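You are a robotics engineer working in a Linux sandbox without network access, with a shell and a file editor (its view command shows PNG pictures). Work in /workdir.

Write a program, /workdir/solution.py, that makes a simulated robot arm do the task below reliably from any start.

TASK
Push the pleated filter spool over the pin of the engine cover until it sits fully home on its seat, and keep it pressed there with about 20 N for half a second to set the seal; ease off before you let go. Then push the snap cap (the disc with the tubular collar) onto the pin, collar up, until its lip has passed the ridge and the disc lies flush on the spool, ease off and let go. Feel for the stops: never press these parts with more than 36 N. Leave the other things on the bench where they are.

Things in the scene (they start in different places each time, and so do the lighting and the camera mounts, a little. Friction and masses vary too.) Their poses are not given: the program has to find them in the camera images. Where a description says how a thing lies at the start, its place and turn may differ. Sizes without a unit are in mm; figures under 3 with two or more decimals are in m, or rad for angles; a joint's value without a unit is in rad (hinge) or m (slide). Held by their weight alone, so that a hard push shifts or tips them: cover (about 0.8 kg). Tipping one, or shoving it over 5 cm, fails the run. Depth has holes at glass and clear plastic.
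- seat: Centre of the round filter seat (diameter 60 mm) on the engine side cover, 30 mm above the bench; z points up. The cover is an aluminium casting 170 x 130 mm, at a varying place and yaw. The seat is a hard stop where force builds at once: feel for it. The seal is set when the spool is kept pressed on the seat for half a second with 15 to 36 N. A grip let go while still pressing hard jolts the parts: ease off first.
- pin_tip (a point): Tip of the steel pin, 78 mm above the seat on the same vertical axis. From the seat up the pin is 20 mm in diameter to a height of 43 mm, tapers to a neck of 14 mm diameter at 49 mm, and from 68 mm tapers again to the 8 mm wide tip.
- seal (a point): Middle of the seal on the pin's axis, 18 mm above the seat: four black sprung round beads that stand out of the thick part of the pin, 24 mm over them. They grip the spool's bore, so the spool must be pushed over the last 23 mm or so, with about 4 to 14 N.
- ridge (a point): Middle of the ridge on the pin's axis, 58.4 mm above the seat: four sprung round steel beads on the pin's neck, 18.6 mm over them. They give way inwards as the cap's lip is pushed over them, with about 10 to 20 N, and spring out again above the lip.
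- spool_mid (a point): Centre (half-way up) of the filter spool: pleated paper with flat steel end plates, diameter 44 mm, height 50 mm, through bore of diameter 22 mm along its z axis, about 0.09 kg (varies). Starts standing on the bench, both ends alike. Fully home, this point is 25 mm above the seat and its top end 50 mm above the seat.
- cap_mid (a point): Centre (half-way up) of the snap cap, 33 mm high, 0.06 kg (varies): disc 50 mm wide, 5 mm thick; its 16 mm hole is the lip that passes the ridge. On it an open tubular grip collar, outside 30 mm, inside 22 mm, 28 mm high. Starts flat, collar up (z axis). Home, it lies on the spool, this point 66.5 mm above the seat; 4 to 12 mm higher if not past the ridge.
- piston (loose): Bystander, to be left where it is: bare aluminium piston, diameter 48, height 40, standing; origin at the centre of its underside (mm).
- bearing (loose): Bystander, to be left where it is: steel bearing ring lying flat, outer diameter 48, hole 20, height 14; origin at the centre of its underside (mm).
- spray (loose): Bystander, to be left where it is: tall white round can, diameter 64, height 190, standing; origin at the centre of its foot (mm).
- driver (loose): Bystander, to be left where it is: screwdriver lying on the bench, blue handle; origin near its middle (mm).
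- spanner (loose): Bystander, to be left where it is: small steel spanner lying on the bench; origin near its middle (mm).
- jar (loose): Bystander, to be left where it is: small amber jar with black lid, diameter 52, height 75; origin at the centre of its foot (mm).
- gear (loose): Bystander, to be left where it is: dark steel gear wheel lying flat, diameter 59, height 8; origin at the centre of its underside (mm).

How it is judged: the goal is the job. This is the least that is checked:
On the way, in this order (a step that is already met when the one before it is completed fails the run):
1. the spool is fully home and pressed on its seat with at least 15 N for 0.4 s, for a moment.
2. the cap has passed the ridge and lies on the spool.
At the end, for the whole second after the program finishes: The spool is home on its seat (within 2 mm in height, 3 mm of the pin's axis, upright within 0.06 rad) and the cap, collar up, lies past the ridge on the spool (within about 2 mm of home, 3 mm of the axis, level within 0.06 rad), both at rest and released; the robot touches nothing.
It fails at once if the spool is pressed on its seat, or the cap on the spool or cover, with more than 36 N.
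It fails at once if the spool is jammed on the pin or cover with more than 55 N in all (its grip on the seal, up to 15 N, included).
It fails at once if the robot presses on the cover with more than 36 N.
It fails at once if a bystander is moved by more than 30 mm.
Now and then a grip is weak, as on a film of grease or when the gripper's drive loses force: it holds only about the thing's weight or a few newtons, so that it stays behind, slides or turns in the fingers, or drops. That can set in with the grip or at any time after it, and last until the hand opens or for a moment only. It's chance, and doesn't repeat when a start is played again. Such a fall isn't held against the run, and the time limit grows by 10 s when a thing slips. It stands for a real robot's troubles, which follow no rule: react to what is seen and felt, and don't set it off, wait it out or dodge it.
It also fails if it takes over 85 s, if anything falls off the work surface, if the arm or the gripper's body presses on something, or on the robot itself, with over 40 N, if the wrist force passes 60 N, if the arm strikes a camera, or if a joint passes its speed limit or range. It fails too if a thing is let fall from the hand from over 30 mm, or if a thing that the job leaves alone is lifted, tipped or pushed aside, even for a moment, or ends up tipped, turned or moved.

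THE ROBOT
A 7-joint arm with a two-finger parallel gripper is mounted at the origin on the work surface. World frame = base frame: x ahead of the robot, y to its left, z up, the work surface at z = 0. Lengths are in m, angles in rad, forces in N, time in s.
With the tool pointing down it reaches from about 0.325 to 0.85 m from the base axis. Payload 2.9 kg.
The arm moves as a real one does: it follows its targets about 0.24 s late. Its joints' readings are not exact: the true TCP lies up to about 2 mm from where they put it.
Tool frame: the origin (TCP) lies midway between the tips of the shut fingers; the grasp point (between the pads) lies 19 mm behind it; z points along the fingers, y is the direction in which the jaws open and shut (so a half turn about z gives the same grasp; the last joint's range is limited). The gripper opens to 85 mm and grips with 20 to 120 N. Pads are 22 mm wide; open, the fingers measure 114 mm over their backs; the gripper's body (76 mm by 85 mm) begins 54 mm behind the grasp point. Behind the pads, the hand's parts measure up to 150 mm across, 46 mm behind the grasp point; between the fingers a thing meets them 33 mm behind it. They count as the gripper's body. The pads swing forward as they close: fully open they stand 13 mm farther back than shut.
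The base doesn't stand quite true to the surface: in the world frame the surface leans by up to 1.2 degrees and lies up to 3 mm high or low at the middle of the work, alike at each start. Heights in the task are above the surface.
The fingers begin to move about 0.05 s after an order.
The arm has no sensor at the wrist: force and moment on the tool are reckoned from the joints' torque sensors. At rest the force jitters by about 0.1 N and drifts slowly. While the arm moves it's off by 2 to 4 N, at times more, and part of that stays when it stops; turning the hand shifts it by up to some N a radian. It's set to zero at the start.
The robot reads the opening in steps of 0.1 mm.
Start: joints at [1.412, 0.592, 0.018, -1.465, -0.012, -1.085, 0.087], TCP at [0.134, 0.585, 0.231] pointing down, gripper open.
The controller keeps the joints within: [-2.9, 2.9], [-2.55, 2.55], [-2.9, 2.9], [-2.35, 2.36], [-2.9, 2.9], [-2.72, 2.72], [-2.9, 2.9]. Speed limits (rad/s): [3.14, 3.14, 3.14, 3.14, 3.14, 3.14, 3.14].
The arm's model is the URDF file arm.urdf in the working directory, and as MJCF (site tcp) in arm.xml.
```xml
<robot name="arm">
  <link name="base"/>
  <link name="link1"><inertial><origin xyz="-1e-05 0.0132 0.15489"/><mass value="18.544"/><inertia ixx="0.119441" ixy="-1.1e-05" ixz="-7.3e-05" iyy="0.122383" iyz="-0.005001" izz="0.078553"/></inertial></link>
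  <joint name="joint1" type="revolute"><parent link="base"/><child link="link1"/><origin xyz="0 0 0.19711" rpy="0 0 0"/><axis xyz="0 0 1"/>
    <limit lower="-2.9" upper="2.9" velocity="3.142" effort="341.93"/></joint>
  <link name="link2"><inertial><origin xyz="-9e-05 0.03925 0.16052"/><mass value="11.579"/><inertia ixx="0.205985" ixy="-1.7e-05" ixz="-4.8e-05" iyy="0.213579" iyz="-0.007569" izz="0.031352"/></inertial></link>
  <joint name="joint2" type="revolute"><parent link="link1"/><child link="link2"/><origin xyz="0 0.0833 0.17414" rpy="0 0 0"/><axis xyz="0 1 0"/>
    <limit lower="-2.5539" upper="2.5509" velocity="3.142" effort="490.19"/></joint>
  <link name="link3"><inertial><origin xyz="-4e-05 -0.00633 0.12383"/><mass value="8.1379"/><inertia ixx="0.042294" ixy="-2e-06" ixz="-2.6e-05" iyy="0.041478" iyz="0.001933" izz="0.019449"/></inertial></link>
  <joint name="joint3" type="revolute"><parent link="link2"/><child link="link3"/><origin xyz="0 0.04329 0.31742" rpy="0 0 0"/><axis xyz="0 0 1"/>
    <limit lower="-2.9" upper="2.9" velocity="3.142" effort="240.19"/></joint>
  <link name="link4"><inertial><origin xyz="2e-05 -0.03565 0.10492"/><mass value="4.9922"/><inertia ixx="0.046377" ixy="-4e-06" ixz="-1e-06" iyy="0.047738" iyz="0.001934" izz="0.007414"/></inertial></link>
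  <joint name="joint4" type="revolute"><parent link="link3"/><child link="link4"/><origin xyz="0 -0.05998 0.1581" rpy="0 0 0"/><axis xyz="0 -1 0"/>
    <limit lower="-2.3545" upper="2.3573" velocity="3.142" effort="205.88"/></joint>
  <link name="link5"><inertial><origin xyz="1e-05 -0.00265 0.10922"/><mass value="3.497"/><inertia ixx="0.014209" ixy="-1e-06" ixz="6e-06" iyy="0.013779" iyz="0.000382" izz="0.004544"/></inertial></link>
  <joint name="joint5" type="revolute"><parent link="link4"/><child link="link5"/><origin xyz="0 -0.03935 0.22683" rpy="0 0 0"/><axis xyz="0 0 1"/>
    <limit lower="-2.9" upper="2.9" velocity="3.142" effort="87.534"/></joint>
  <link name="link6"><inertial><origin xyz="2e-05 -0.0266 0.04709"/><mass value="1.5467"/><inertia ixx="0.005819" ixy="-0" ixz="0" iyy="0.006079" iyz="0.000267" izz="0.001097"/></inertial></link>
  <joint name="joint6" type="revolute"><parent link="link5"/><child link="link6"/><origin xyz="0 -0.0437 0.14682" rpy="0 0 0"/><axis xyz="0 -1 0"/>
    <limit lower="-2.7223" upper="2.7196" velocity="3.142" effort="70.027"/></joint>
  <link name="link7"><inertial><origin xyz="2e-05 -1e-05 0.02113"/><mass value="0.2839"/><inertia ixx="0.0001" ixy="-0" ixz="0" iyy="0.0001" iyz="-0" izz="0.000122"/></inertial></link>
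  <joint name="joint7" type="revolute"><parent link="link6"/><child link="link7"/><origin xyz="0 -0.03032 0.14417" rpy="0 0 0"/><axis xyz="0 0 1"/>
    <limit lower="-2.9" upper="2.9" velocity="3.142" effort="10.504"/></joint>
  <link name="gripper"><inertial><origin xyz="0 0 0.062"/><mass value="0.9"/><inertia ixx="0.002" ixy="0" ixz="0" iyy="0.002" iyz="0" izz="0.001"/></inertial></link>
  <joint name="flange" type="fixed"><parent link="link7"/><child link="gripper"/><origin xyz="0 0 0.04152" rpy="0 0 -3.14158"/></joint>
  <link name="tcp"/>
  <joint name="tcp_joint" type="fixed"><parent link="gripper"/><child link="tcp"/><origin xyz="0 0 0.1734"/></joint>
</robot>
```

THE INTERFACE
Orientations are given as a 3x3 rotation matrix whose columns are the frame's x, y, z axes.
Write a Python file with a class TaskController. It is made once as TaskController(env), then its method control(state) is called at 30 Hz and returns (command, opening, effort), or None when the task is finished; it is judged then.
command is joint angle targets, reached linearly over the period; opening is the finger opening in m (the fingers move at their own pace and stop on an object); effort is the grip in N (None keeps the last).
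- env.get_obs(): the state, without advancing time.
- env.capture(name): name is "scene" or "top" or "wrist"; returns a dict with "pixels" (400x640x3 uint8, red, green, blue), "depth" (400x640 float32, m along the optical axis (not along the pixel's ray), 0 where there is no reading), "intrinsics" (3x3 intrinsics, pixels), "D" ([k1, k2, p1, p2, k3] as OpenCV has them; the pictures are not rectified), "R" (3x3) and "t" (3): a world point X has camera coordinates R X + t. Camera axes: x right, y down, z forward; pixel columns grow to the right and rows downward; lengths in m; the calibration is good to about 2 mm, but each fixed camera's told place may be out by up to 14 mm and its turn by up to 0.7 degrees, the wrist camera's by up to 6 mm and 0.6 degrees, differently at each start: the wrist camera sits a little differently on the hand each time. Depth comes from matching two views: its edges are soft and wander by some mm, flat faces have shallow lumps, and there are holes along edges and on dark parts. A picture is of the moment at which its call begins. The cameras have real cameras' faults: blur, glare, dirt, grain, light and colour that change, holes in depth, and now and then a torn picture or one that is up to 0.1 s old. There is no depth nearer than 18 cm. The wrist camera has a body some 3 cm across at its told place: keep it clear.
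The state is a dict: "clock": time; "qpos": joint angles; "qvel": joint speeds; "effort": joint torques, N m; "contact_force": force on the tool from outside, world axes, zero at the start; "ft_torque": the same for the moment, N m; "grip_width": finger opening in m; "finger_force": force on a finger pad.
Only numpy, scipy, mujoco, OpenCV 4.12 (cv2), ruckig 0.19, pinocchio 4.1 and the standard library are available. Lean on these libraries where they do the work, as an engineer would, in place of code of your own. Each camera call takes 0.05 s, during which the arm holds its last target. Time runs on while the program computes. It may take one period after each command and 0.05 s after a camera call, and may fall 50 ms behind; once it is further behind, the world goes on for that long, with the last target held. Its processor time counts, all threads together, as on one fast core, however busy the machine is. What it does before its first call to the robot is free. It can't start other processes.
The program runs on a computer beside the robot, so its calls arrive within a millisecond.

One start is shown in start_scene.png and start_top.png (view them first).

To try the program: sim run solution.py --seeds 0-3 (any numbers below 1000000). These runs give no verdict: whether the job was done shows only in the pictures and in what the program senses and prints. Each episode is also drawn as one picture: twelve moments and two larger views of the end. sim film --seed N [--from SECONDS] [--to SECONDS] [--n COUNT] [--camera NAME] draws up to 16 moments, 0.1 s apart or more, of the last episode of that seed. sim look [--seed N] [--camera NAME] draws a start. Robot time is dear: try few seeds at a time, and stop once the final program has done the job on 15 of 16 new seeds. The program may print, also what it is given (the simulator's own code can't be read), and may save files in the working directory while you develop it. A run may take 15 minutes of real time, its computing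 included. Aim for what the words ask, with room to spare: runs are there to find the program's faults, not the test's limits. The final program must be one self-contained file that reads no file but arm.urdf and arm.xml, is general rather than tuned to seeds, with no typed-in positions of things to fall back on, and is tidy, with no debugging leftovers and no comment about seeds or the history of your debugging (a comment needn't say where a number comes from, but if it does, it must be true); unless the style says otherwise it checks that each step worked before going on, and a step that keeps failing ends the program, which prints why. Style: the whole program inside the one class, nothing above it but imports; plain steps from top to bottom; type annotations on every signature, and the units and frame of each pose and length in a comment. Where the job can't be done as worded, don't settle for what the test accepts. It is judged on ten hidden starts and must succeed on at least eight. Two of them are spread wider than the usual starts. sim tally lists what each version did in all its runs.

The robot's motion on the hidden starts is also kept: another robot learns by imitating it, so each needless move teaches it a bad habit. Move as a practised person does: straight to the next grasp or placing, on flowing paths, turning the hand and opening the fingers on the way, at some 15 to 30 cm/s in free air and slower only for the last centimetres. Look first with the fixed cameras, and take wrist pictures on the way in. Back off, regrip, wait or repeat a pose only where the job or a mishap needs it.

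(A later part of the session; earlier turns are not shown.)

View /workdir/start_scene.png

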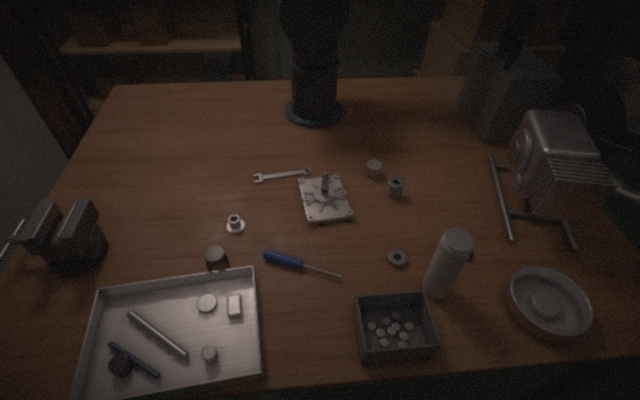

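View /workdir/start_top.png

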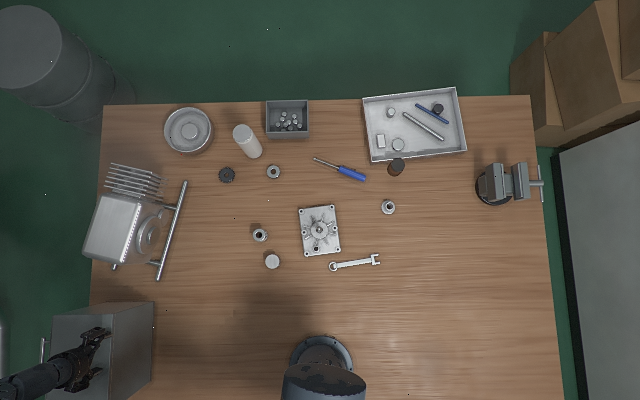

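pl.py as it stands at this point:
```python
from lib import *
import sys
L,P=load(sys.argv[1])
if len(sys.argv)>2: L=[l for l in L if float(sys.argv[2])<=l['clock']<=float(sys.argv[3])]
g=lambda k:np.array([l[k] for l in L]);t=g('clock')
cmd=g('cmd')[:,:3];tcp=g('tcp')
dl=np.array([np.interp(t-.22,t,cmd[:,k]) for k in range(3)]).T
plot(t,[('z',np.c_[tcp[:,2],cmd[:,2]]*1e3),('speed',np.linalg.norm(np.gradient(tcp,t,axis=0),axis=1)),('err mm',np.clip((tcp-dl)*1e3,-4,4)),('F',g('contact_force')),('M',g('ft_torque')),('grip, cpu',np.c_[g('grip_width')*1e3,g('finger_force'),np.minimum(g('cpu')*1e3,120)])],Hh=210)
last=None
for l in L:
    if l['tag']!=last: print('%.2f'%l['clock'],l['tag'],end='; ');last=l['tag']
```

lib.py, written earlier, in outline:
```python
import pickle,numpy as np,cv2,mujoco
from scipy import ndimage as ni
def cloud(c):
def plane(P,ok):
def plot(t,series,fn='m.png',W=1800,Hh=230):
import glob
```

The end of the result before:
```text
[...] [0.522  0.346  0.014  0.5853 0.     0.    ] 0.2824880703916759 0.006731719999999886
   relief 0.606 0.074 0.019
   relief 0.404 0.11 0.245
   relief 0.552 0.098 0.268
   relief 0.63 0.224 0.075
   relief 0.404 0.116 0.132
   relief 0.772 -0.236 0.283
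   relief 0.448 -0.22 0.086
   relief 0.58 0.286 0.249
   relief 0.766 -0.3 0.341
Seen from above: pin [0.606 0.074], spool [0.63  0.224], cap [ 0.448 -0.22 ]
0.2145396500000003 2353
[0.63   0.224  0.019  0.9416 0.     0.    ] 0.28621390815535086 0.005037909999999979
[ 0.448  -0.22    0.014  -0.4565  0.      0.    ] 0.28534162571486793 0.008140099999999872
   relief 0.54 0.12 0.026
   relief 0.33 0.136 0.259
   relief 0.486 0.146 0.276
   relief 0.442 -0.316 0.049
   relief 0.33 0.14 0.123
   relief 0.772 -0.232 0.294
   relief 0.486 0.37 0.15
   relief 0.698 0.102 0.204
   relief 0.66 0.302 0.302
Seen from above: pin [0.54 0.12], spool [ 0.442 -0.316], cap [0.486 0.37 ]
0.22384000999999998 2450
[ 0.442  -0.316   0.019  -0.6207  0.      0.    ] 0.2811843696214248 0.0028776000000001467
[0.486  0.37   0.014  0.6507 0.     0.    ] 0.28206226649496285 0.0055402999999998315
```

```bash
cd /workdir; cat solution.py wrap.txt > dev.py; sim run dev.py --seeds 2
```

```text
seed 2: ran (27.71 s, 0.12 s of it while the program computed)
  peaks (forces smoothed over 0.04 s; joint_speed as a share of its limit): {'wrist_N': 34.83, 'joint_speed': 0.33}
  printed:
       relief 0.58 0.038 0.03
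       relief 0.808 0.058 0.271
       relief 0.81 0.12 0.293
       relief 0.512 0.29 0.06
       relief 0.38 0.16 0.082
       relief 0.782 -0.23 0.319
       relief 0.65 -0.182 0.103
       relief 0.72 0.14 0.206
       relief 0.774 -0.296 0.296
    Seen from above: pin [0.58  0.038], spool [0.512 0.29 ], cap [ 0.65  -0.182]
    /workdir/data/run_9798
       locate 1.89 [319. 449. 231.] [501.6 279.4   1.7] 362 0.91 1.5
       locate 2.08 [353. 422. 213.] [501.1 280.4   1.4] 401 0.95 1.1
       locate 2.26 [390. 393. 195.] [500.9 280.5   1. ] 438 0.97 0.7
       locate 2.44 [426. 359. 178.] [500.5 280.3   0.6] 424 0.94 0.4
       locate 2.62 [456. 325. 160.] [5.003e+02 2.807e+02 4.000e-01] 499 0.98 0.1
       locate 2.81 [482. 293. 135.] [4.996e+02 2.806e+02 1.000e-01] 418 0.99 -0.1
       locate 2.99 [498. 283.  96.] [ 4.994e+02  2.811e+02 -1.000e-01] 471 1.0 -0.5
    spool gripped: 41.3 mm wide, at [-0.   1.4 20.2] mm in the hand
       rim [-0.  0. -0.]
       rim [0. 0. 0.]
       rim [-0.  0.  0.]
       rim [-0. -0. -0.]
       locate 5.39 [537. 148. 119.] [568.7  31.4   1.7] 487 0.99 1.4
       rim [-0.2  0.   0. ]
       locate 5.58 [550. 108. 139.] [568.5  31.5   1.6] 468 0.97 1.1
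       rim [-0. -0. -0.]
       locate 5.76 [563.  69. 152.] [568.2  30.8   1.3] 442 0.99 0.9
    spool pressed with 27.3 N (drag 4.4 N), -0.3 mm from the expected stop
       locate 14.14 [580.   2. 136.] [ 634.  -185.4    3.3] 411 0.95 3.1
       locate 14.32 [590. -24. 137.] [ 633.  -184.2    3.3] 387 0.94 3.3
       locate 14.51 [600. -51. 132.] [ 632.1 -183.4    3.1] 390 0.97 3.3
       locate 14.69 [608. -81. 128.] [ 631.6 -182.1    2.9] 363 0.97 3.2
       locate 14.88 [ 612. -112.  123.] [ 631.3 -181.     2.8] 313 0.99 3.0
       locate 15.06 [ 622. -152.  115.] [ 631.6 -180.4    2.6] 280 0.99 3.0
       locate 15.24 [ 626. -173.   82.] [ 631.5 -180.     2.4] 403 1.0 3.1
    cap gripped: 28.0 mm wide, at [ 0.3  2.2 10.9] mm in the hand
       rim [ 0. -0.  0.]
       rim [-0. -0.  0.]
       rim [-0.3  0.   0. ]
       rim [-0.3  0.   0. ]
       locate 17.51 [604. -79. 107.] [5.656e+02 3.590e+01 2.000e-01] 412 0.98 0.2
       rim [-0.  0.  0.]
       locate 17.69 [592. -38. 129.] [565.6  36.1   0.9] 452 0.97 0.7
       rim [-0.3  0.   0. ]
       locate 17.88 [582.  -0. 146.] [565.7  35.8   0.9] 327 0.98 0.9
    cap pressed with 24.5 N (drag 0.0 N), 0.4 mm from the expected stop
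       locate 26.36 [565.  38. 168.] [566.2  36.2  81.2] 467 0.81 1.4
    [0.56617484 0.03621314 0.08116434] [0.56563961 0.03593274 0.00091027]
seed 2 drawn, picture: /workdir/pics/film_11_2.png
1 run
```

```bash
cd /workdir; python pl.py 9798
```

View /workdir/m.png

View /workdir/pics/film_11_2.png

```text
0.00 pick/follow; 3.31 pick/settle; 3.67 pick/grip; 3.99 pick/grip/wait; 4.09 carry/follow; 6.04 carry/settle; 6.24 push_home; 13.01 let_go; 13.18 pick/follow; 15.56 pick/settle; 15.96 pick/grip; 16.24 pick/grip/wait; 16.34 carry/follow; 18.16 carry/settle; 18.36 push_home; 25.06 let_go; 25.19 follow; 26.06 wait; 26.36 ;
```

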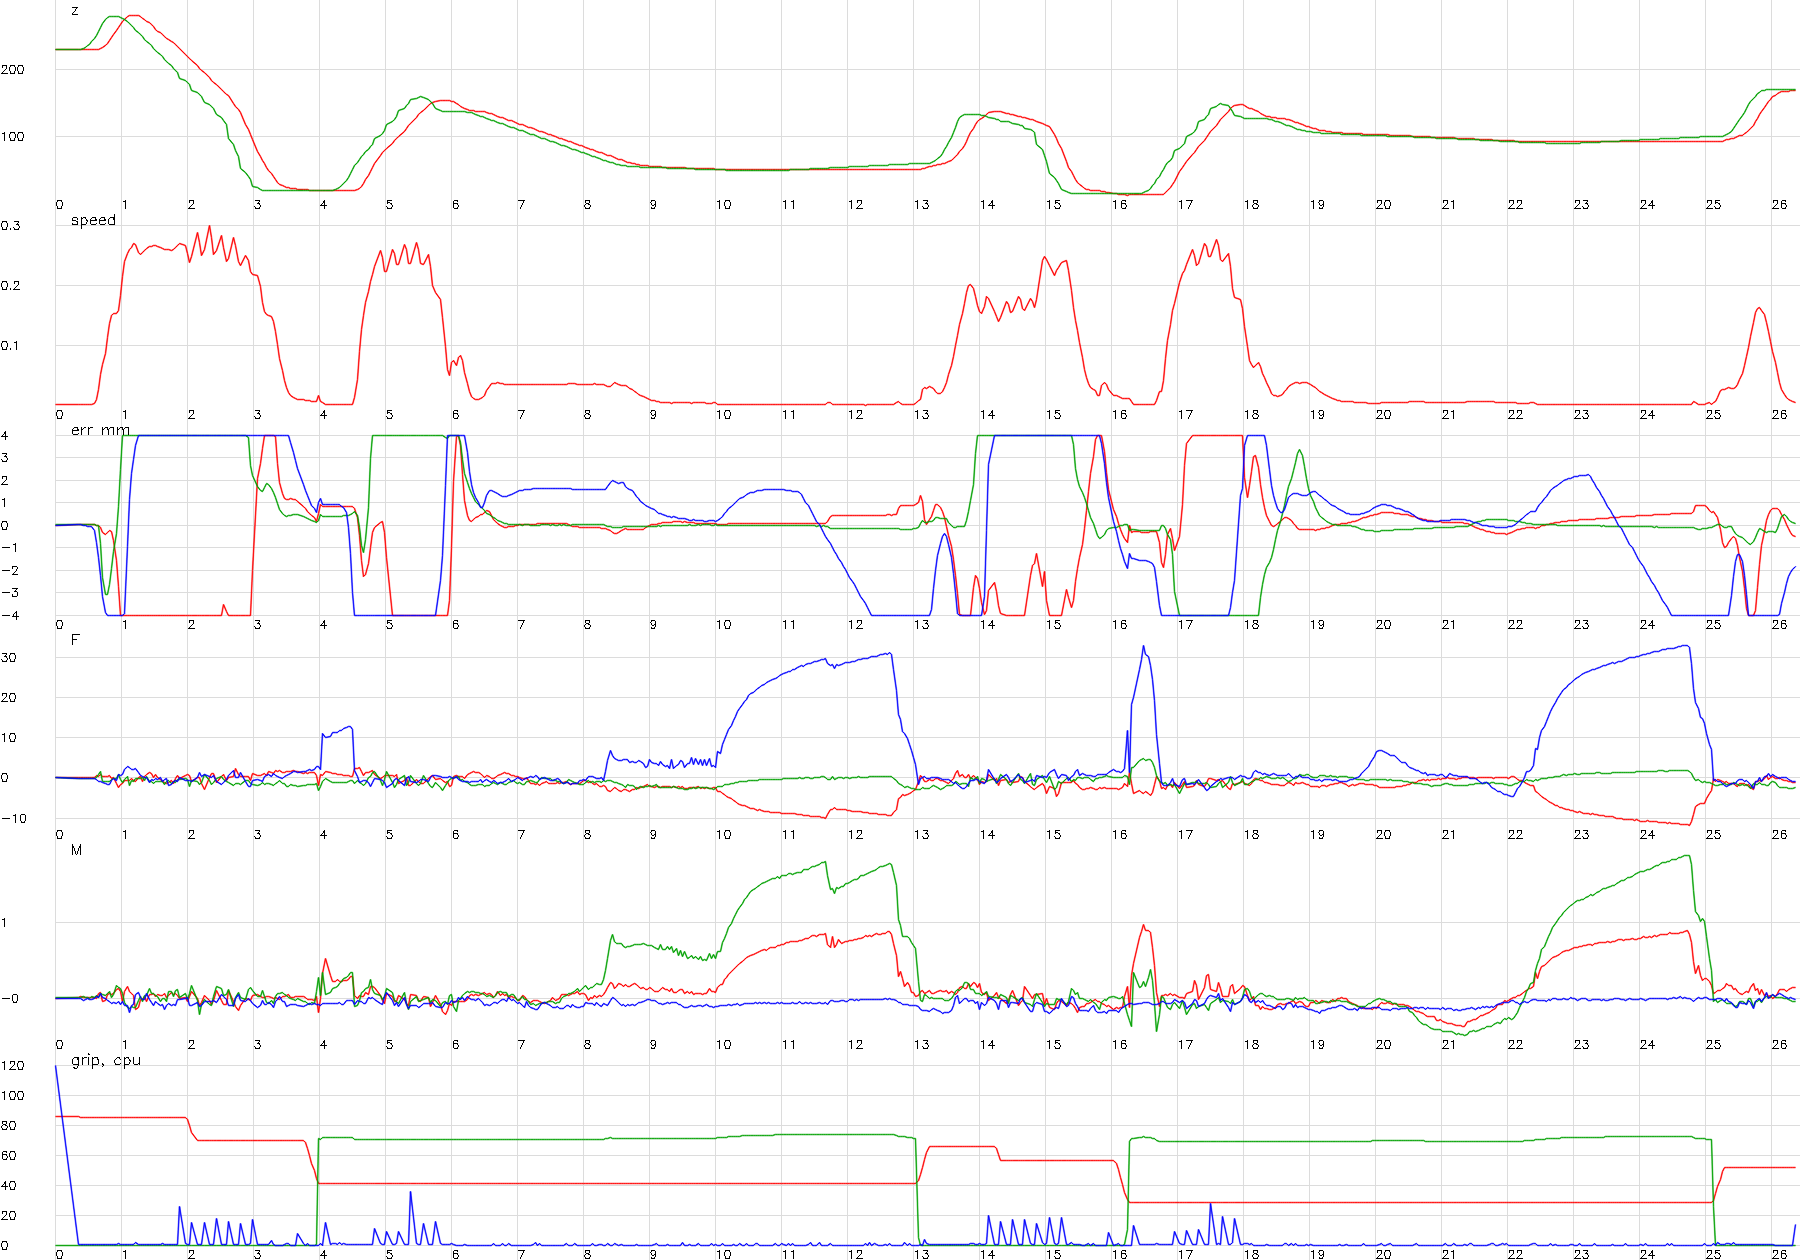

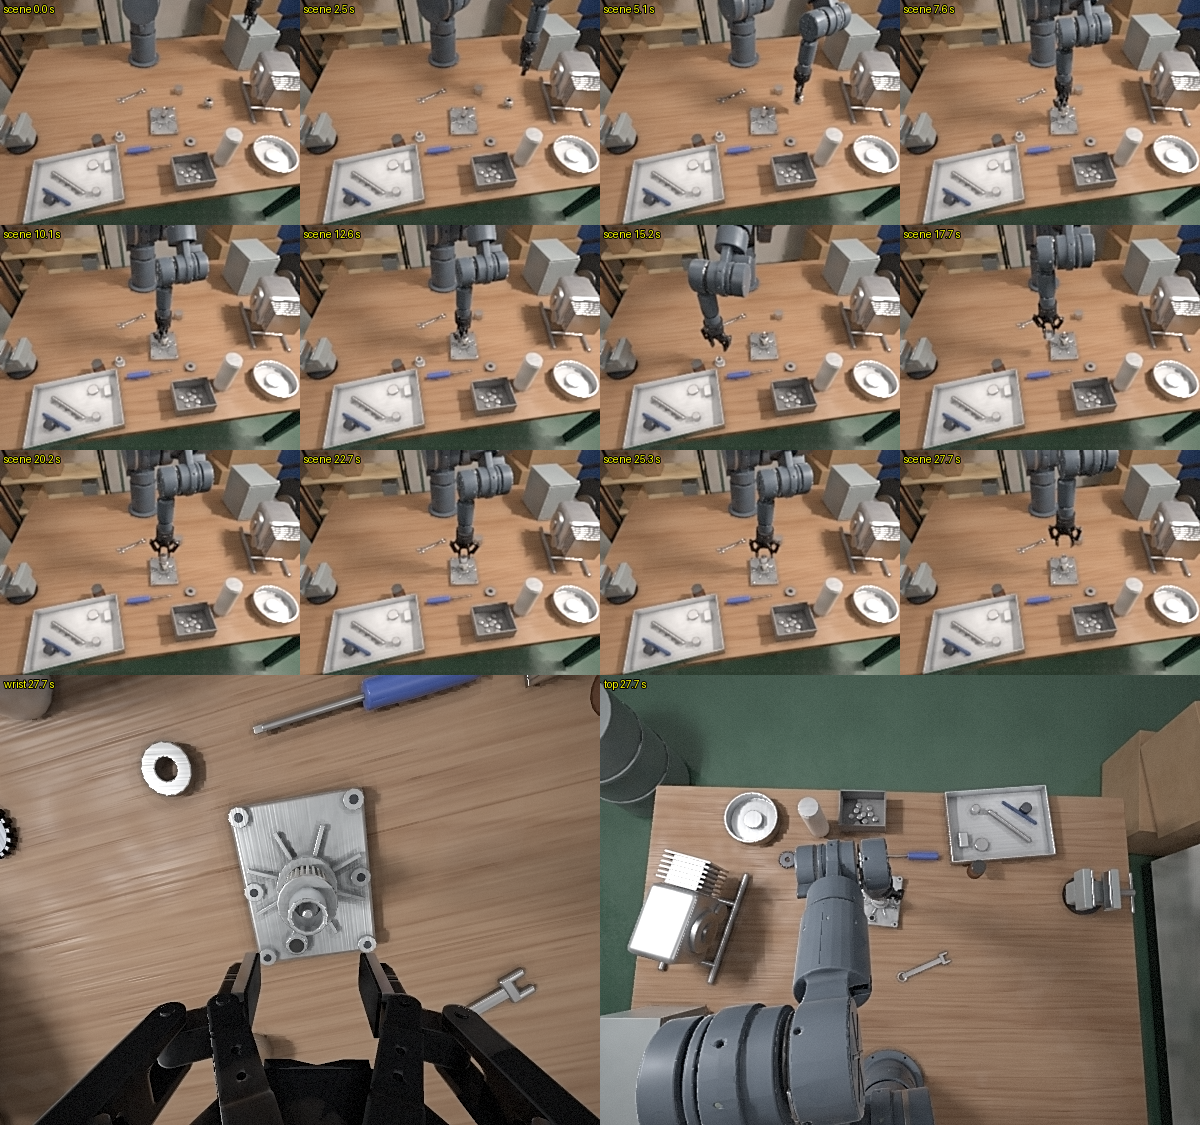

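```bash
cd /workdir; cat > a.py <<'E'
from lib import *
import sys
L,P=load(9798)
L=[l for l in L if 15<l['clock']<26]
g=lambda k:np.array([l[k] for l in L]);t=g('clock')
q=g('qpos');qc=g('q');tau=g('effort')
ser=[]
k=(t>21.5)
for j in (1,3,5): ser.append((f'joint {j+1} meas, cmd mrad',np.clip(np.c_[q[:,j]-q[t>23][0,j],qc[:,j]-q[t>23][0,j]]*1e3,-15,15)[k]))
for j in (0,2,4): ser.append((f'joint {j+1} meas, cmd mrad',np.clip(np.c_[q[:,j]-q[t>23][0,j],qc[:,j]-q[t>23][0,j]]*1e3,-15,15)[k]))
ser.append(('tau 2 4 6',(tau-tau[k][0])[k][:,[1,3,5]]));ser.append(('F',g('contact_force')[k]))
plot(t[k],ser,Hh=170)
for l in L:
    if 15.2<l['clock']<16.8: print('%.2f'%l['clock'],l['cmd'][:3]*1e3,l['tcp']*1e3,l['contact_force'],l['grip_width'],(l['qpos']-l['q'])[[1,3,5]]*1e3)
E
python a.py
```

View /workdir/m.png

```text
15.21 [ 631.5872 -181.2856   29.6479] [ 623.3958 -171.289    89.6928] [-3.8038 -0.8826 -0.1143] 0.056026000000000006 [-88.7193  -8.0051 -91.4838]
15.24 [ 631.5352 -180.589    20.7982] [ 625.5576 -173.4398   82.4831] [-1.1057 -1.2843  0.7236] 0.056026000000000006 [-89.0525  -3.0805 -94.2744]
15.32 [ 631.5352 -180.4327   18.4561] [ 628.7331 -176.799    62.3827] [-1.2465 -0.239   0.5627] 0.056026000000000006 [-61.6659   1.3329 -68.4811]
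15.36 [ 631.5352 -180.4106   16.8344] [ 628.3667 -177.2156   54.3824] [-1.2567 -0.0124 -0.6781] 0.056026000000000006 [-51.9322   2.1103 -62.0296]
15.39 [ 631.5352 -180.4106   15.8222] [ 627.9057 -177.4262   47.3885] [-1.2331 -0.924   0.3   ] 0.056026000000000006 [-42.837    2.6684 -55.8335]
15.43 [ 631.5352 -180.4106   15.2841] [ 628.238  -177.7572   41.5867] [-0.5636 -0.4838  0.6087] 0.056026000000000006 [-34.5554   3.8185 -48.9397]
15.46 [ 631.5352 -180.4106   15.0686] [ 629.0174 -178.1657   36.6413] [-1.5171 -0.7266  1.6265] 0.056026000000000006 [-27.0438   5.049  -41.5012]
15.49 [ 631.5352 -180.4106   15.0279] [ 629.6046 -178.5158   32.2479] [-1.7495  0.1999  2.1345] 0.056026000000000006 [-20.2781   5.832  -34.4619]
15.53 [ 631.5352 -180.4106   15.0277] [ 630.1042 -178.7572   28.4449] [-2.4638  0.0204  0.6956] 0.056026000000000006 [-14.3962   6.5499 -28.4183]
15.56 [ 631.5352 -180.4106   15.0277] [ 630.6734 -178.9671   25.4398] [-2.9021 -0.1585  1.0645] 0.056026000000000006 [ -9.6888   7.361  -23.4803]
15.59 [ 631.5352 -180.4106   15.0277] [ 631.3638 -179.1919   23.2808] [-2.9725  0.0229  0.7705] 0.056026000000000006 [ -6.2163   8.2333 -19.5087]
15.62 [ 631.5352 -180.4106   15.0277] [ 632.1891 -179.4735   21.8179] [-2.6677  0.0082  0.6312] 0.056026000000000006 [ -3.7415   9.1765 -16.2403]
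15.66 [ 631.5352 -180.4106   15.0277] [ 633.0304 -179.7752   20.8439] [-2.5395  0.0418  0.5046] 0.056026000000000006 [ -2.0082  10.0618 -13.5513]
15.69 [ 631.5352 -180.4106   15.0277] [ 633.8025 -180.0672   20.2084] [-2.4479 -0.3998  0.6516] 0.056026000000000006 [ -0.8183  10.8439 -11.4191]
15.72 [ 631.5352 -180.4106   15.0277] [ 634.5771 -180.3449   19.849 ] [-2.5998 -0.8806  0.4496] 0.056026000000000006 [-0.0402 11.6307 -9.7129]
15.76 [ 631.5352 -180.4106   15.0277] [ 635.3524 -180.61     19.6954] [-2.8492 -0.2802  0.4174] 0.056026000000000006 [ 0.4494 12.4524 -8.3682]
15.79 [ 631.5352 -180.4106   15.0277] [ 636.076  -180.8658   19.6071] [-2.9203 -0.2599  0.7333] 0.056026000000000006 [ 0.8438 13.247  -7.2229]
15.82 [ 631.5352 -180.4106   15.0277] [ 636.303  -181.02     19.3146] [-2.2998  0.115   0.7257] 0.056026000000000006 [ 1.2637 13.3077 -6.1875]
15.86 [ 631.5352 -180.4106   15.0277] [ 635.7075 -180.9872   18.6569] [-2.6875  0.0604  0.9375] 0.056026000000000006 [ 1.8472 12.3584 -5.5652]
15.89 [ 631.5352 -180.4106   15.0277] [ 634.8204 -180.8403   17.7752] [-2.3317  0.4263  0.8145] 0.056026000000000006 [ 2.6363 11.138  -5.1305]
15.93 [ 631.5352 -180.4106   15.0277] [ 633.8843 -180.6674   16.9209] [-2.7388  0.7116  0.9201] 0.056026000000000006 [ 3.3712  9.885  -4.8415]
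15.96 [ 631.5352 -180.4106   15.0277] [ 633.1208 -180.5455   16.2701] [-2.6771  0.4042  1.2332] 0.056026000000000006 [ 3.8916  8.8211 -4.5967]
16.04 [ 631.5352 -180.4106   15.0277] [ 632.2099 -180.5158   15.1882] [-2.7013 -0.0271  1.9914] 0.056026000000000006 [ 4.1993  6.5612 -3.2712]
16.07 [ 631.5352 -180.4106   15.0277] [ 631.905  -180.5105   14.7398] [-2.7275  0.0825  1.7046] 0.054609000000000005 [ 4.7893  6.3296 -3.0666]
16.11 [ 631.5352 -180.4106   15.0277] [ 631.5898 -180.4801   14.3216] [-2.9481  0.1105  1.6592] 0.050140000000000004 [ 5.3738  6.1564 -2.9875]
16.14 [ 631.5352 -180.4106   15.0277] [ 631.319  -180.436    13.9821] [-2.6965  0.0736  1.4287] 0.045235000000000004 [ 5.8727  6.0411 -2.9774]
16.18 [ 631.5352 -180.4106   15.0277] [ 631.1133 -180.4133   13.7022] [-2.2731  0.0455  1.6322] 0.040330000000000005 [ 6.3124  5.994  -2.9634]
16.21 [ 631.5352 -180.4106   15.0277] [ 630.9555 -180.375    13.415 ] [-1.44    0.6223  2.2567] 0.035316 [ 6.7564  5.9698 -2.8677]
16.24 [ 631.5352 -180.4106   15.0277] [ 630.7585 -180.3852   13.114 ] [-2.2222  0.4479 11.8865] 0.030302000000000003 [ 7.2438  5.959  -2.8615]
16.27 [ 631.5352 -180.4106   15.0277] [ 631.5232 -180.6765   13.7393] [ 1.3298 -1.7559  1.3199] 0.028013000000000003 [ 6.6765  6.7296 -2.4886]
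16.31 [ 631.5352 -180.4106   15.0277] [ 631.2091 -180.6299   13.5551] [-1.4452  2.4667 18.3083] 0.028013000000000003 [ 7.0766  6.9618 -3.3474]
16.34 [ 631.5349 -180.4095   15.0524] [ 631.2419 -180.6249   13.5179] [-3.7804  2.5448 19.8938] 0.028013000000000003 [ 7.5439  7.8442 -4.334 ]
16.43 [ 631.5326 -180.4019   15.2247] [ 631.2272 -180.6417   13.4691] [-3.2053  4.2169 26.9984] 0.028013000000000003 [ 7.5218  7.625  -4.3785]
16.46 [ 631.5266 -180.3812   15.6923] [ 631.2192 -180.6445   13.4514] [-3.5241  4.6378 29.4821] 0.028013000000000003 [ 8.4245  7.9969 -4.069 ]
16.49 [ 631.5147 -180.3408   16.6062] [ 631.2173 -180.6476   13.4293] [-3.8322  4.8565 32.8296] 0.028013000000000003 [10.072  8.509 -3.193]
16.52 [ 631.4944 -180.2716   18.1055] [ 631.2122 -180.6494   13.4406] [-3.3727  4.3447 30.7028] 0.028013000000000003 [12.4403  8.8096 -1.1937]
16.56 [ 631.4627 -180.1636   20.2658] [ 631.2222 -180.6495   13.4486] [-3.9798  4.661  30.0924] 0.028013000000000003 [15.7468  9.0288  1.9692]
16.59 [ 631.4132 -179.9951   23.0982] [ 631.2341 -180.6448   13.4587] [-4.4316  4.6335 27.841 ] 0.028013000000000003 [19.9359  8.9746  6.5587]
16.62 [ 631.3333 -179.723    26.5818] [ 631.2306 -180.6428   13.477 ] [-3.7157  3.7215 24.5541] 0.028013000000000003 [25.1799  9.1501 11.8489]
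16.66 [ 631.1939 -179.2484   30.7107] [ 631.2197 -180.6381   13.5073] [-1.7355  2.5085 19.1684] 0.028013000000000003 [31.4852  9.6385 17.8457]
16.69 [ 630.9475 -178.409    35.4648] [ 631.2165 -180.6234   13.5654] [ 0.3127  0.4793 10.8506] 0.028013000000000003 [38.8752 10.5902 24.5658]
16.73 [ 630.5072 -176.9095   40.7074] [ 630.7206 -180.5371   13.6173] [-0.5762 -0.9225  3.6941] 0.028013000000000003 [47.3839 12.3096 30.5534]
16.76 [ 629.7546 -174.3463   46.1901] [ 629.7987 -180.2606   13.7719] [-2.6514 -1.123  -1.0862] 0.028013000000000003 [56.6295 15.2147 35.4158]
16.79 [ 628.5985 -170.4089   51.5176] [ 629.5603 -180.1068   14.5659] [-2.4257 -1.3641 -1.9862] 0.028013000000000003 [65.9868 21.072  39.052 ]
```

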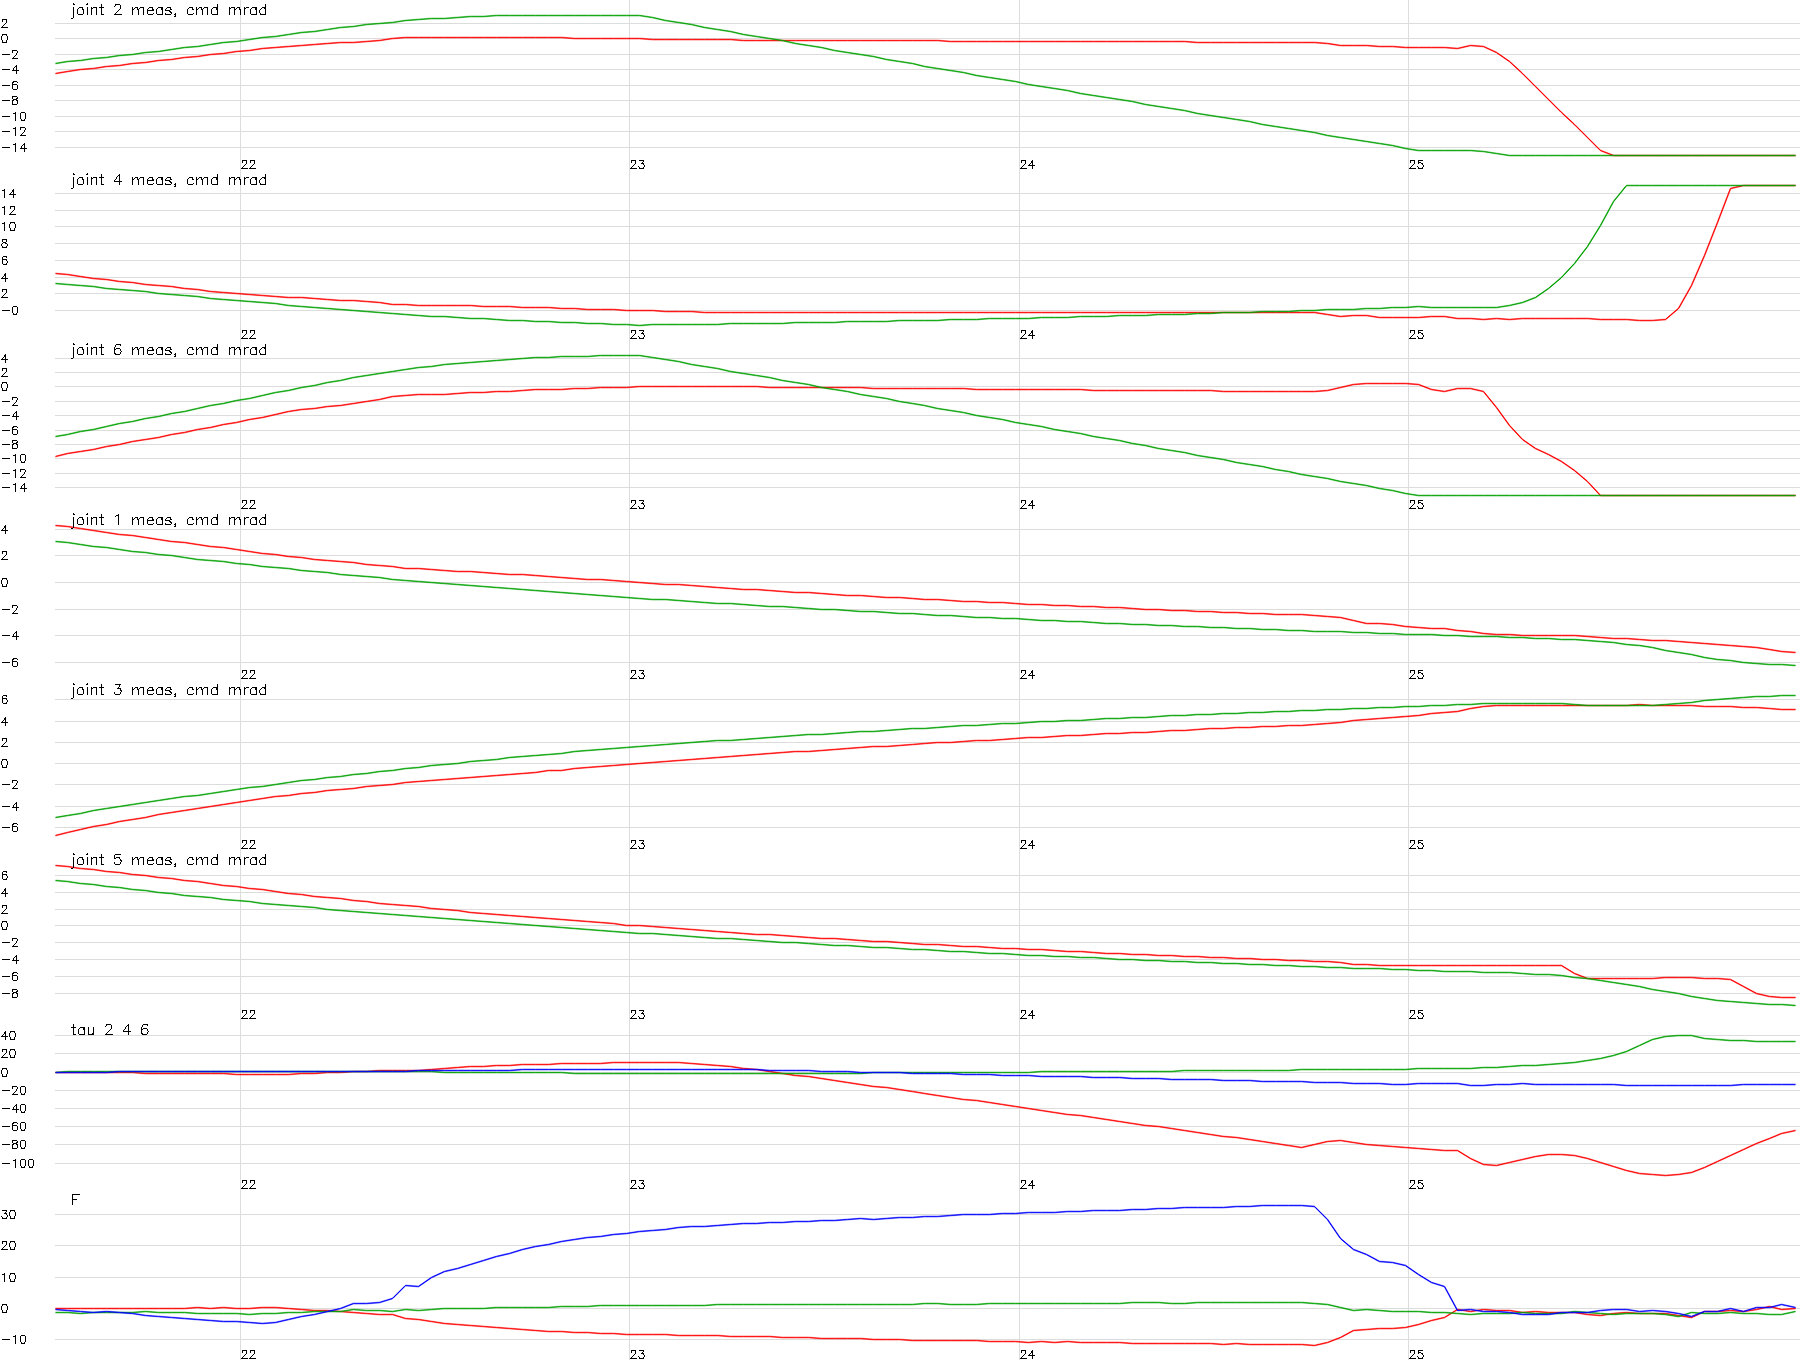

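```bash
cd /workdir; cat > a.py <<'E'
from lib import *
L,P=load(9798)
L=[l for l in L if 12.5<l['clock']<20.5]
g=lambda k:np.array([l[k] for l in L]);t=g('clock')
q=g('qpos');qc=g('q');tau=g('effort')
ser=[]
for j in (0,1,2,3,4,5):
    d=np.interp(t-.27,t,qc[:,j])
    ser.append((f'joint {j+1} err mrad (r), cmd vel/20 (g), tau(b)',np.c_[np.clip((q[:,j]-d)*1e3,-20,20),np.clip(np.gradient(d,t)*50,-20,20),(tau[:,j]-tau[:,j].mean())/abs(tau[:,j]-tau[:,j].mean()).max()*20]))
plot(t,ser,Hh=220)
E
python a.py
```

View /workdir/m.png

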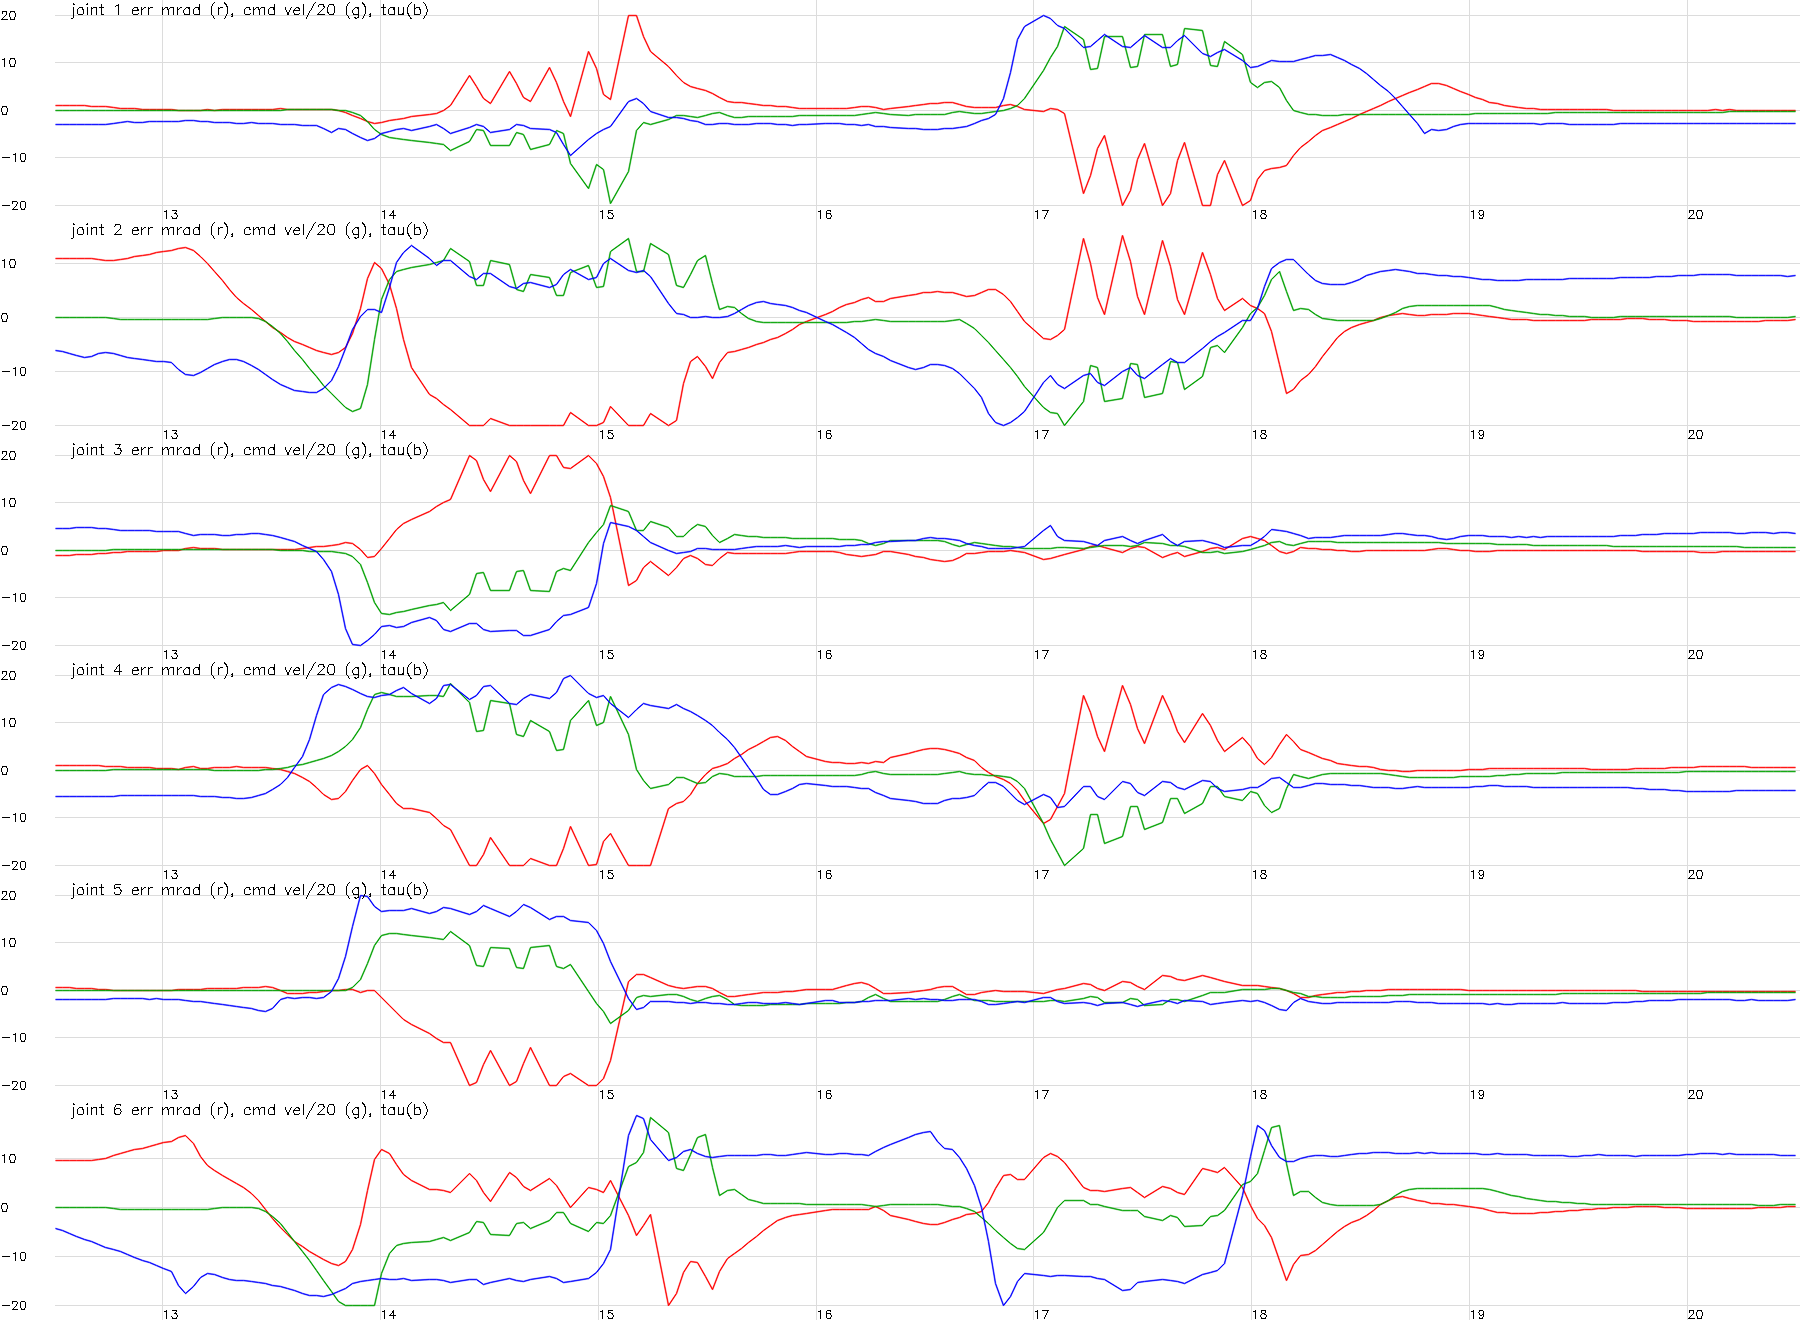

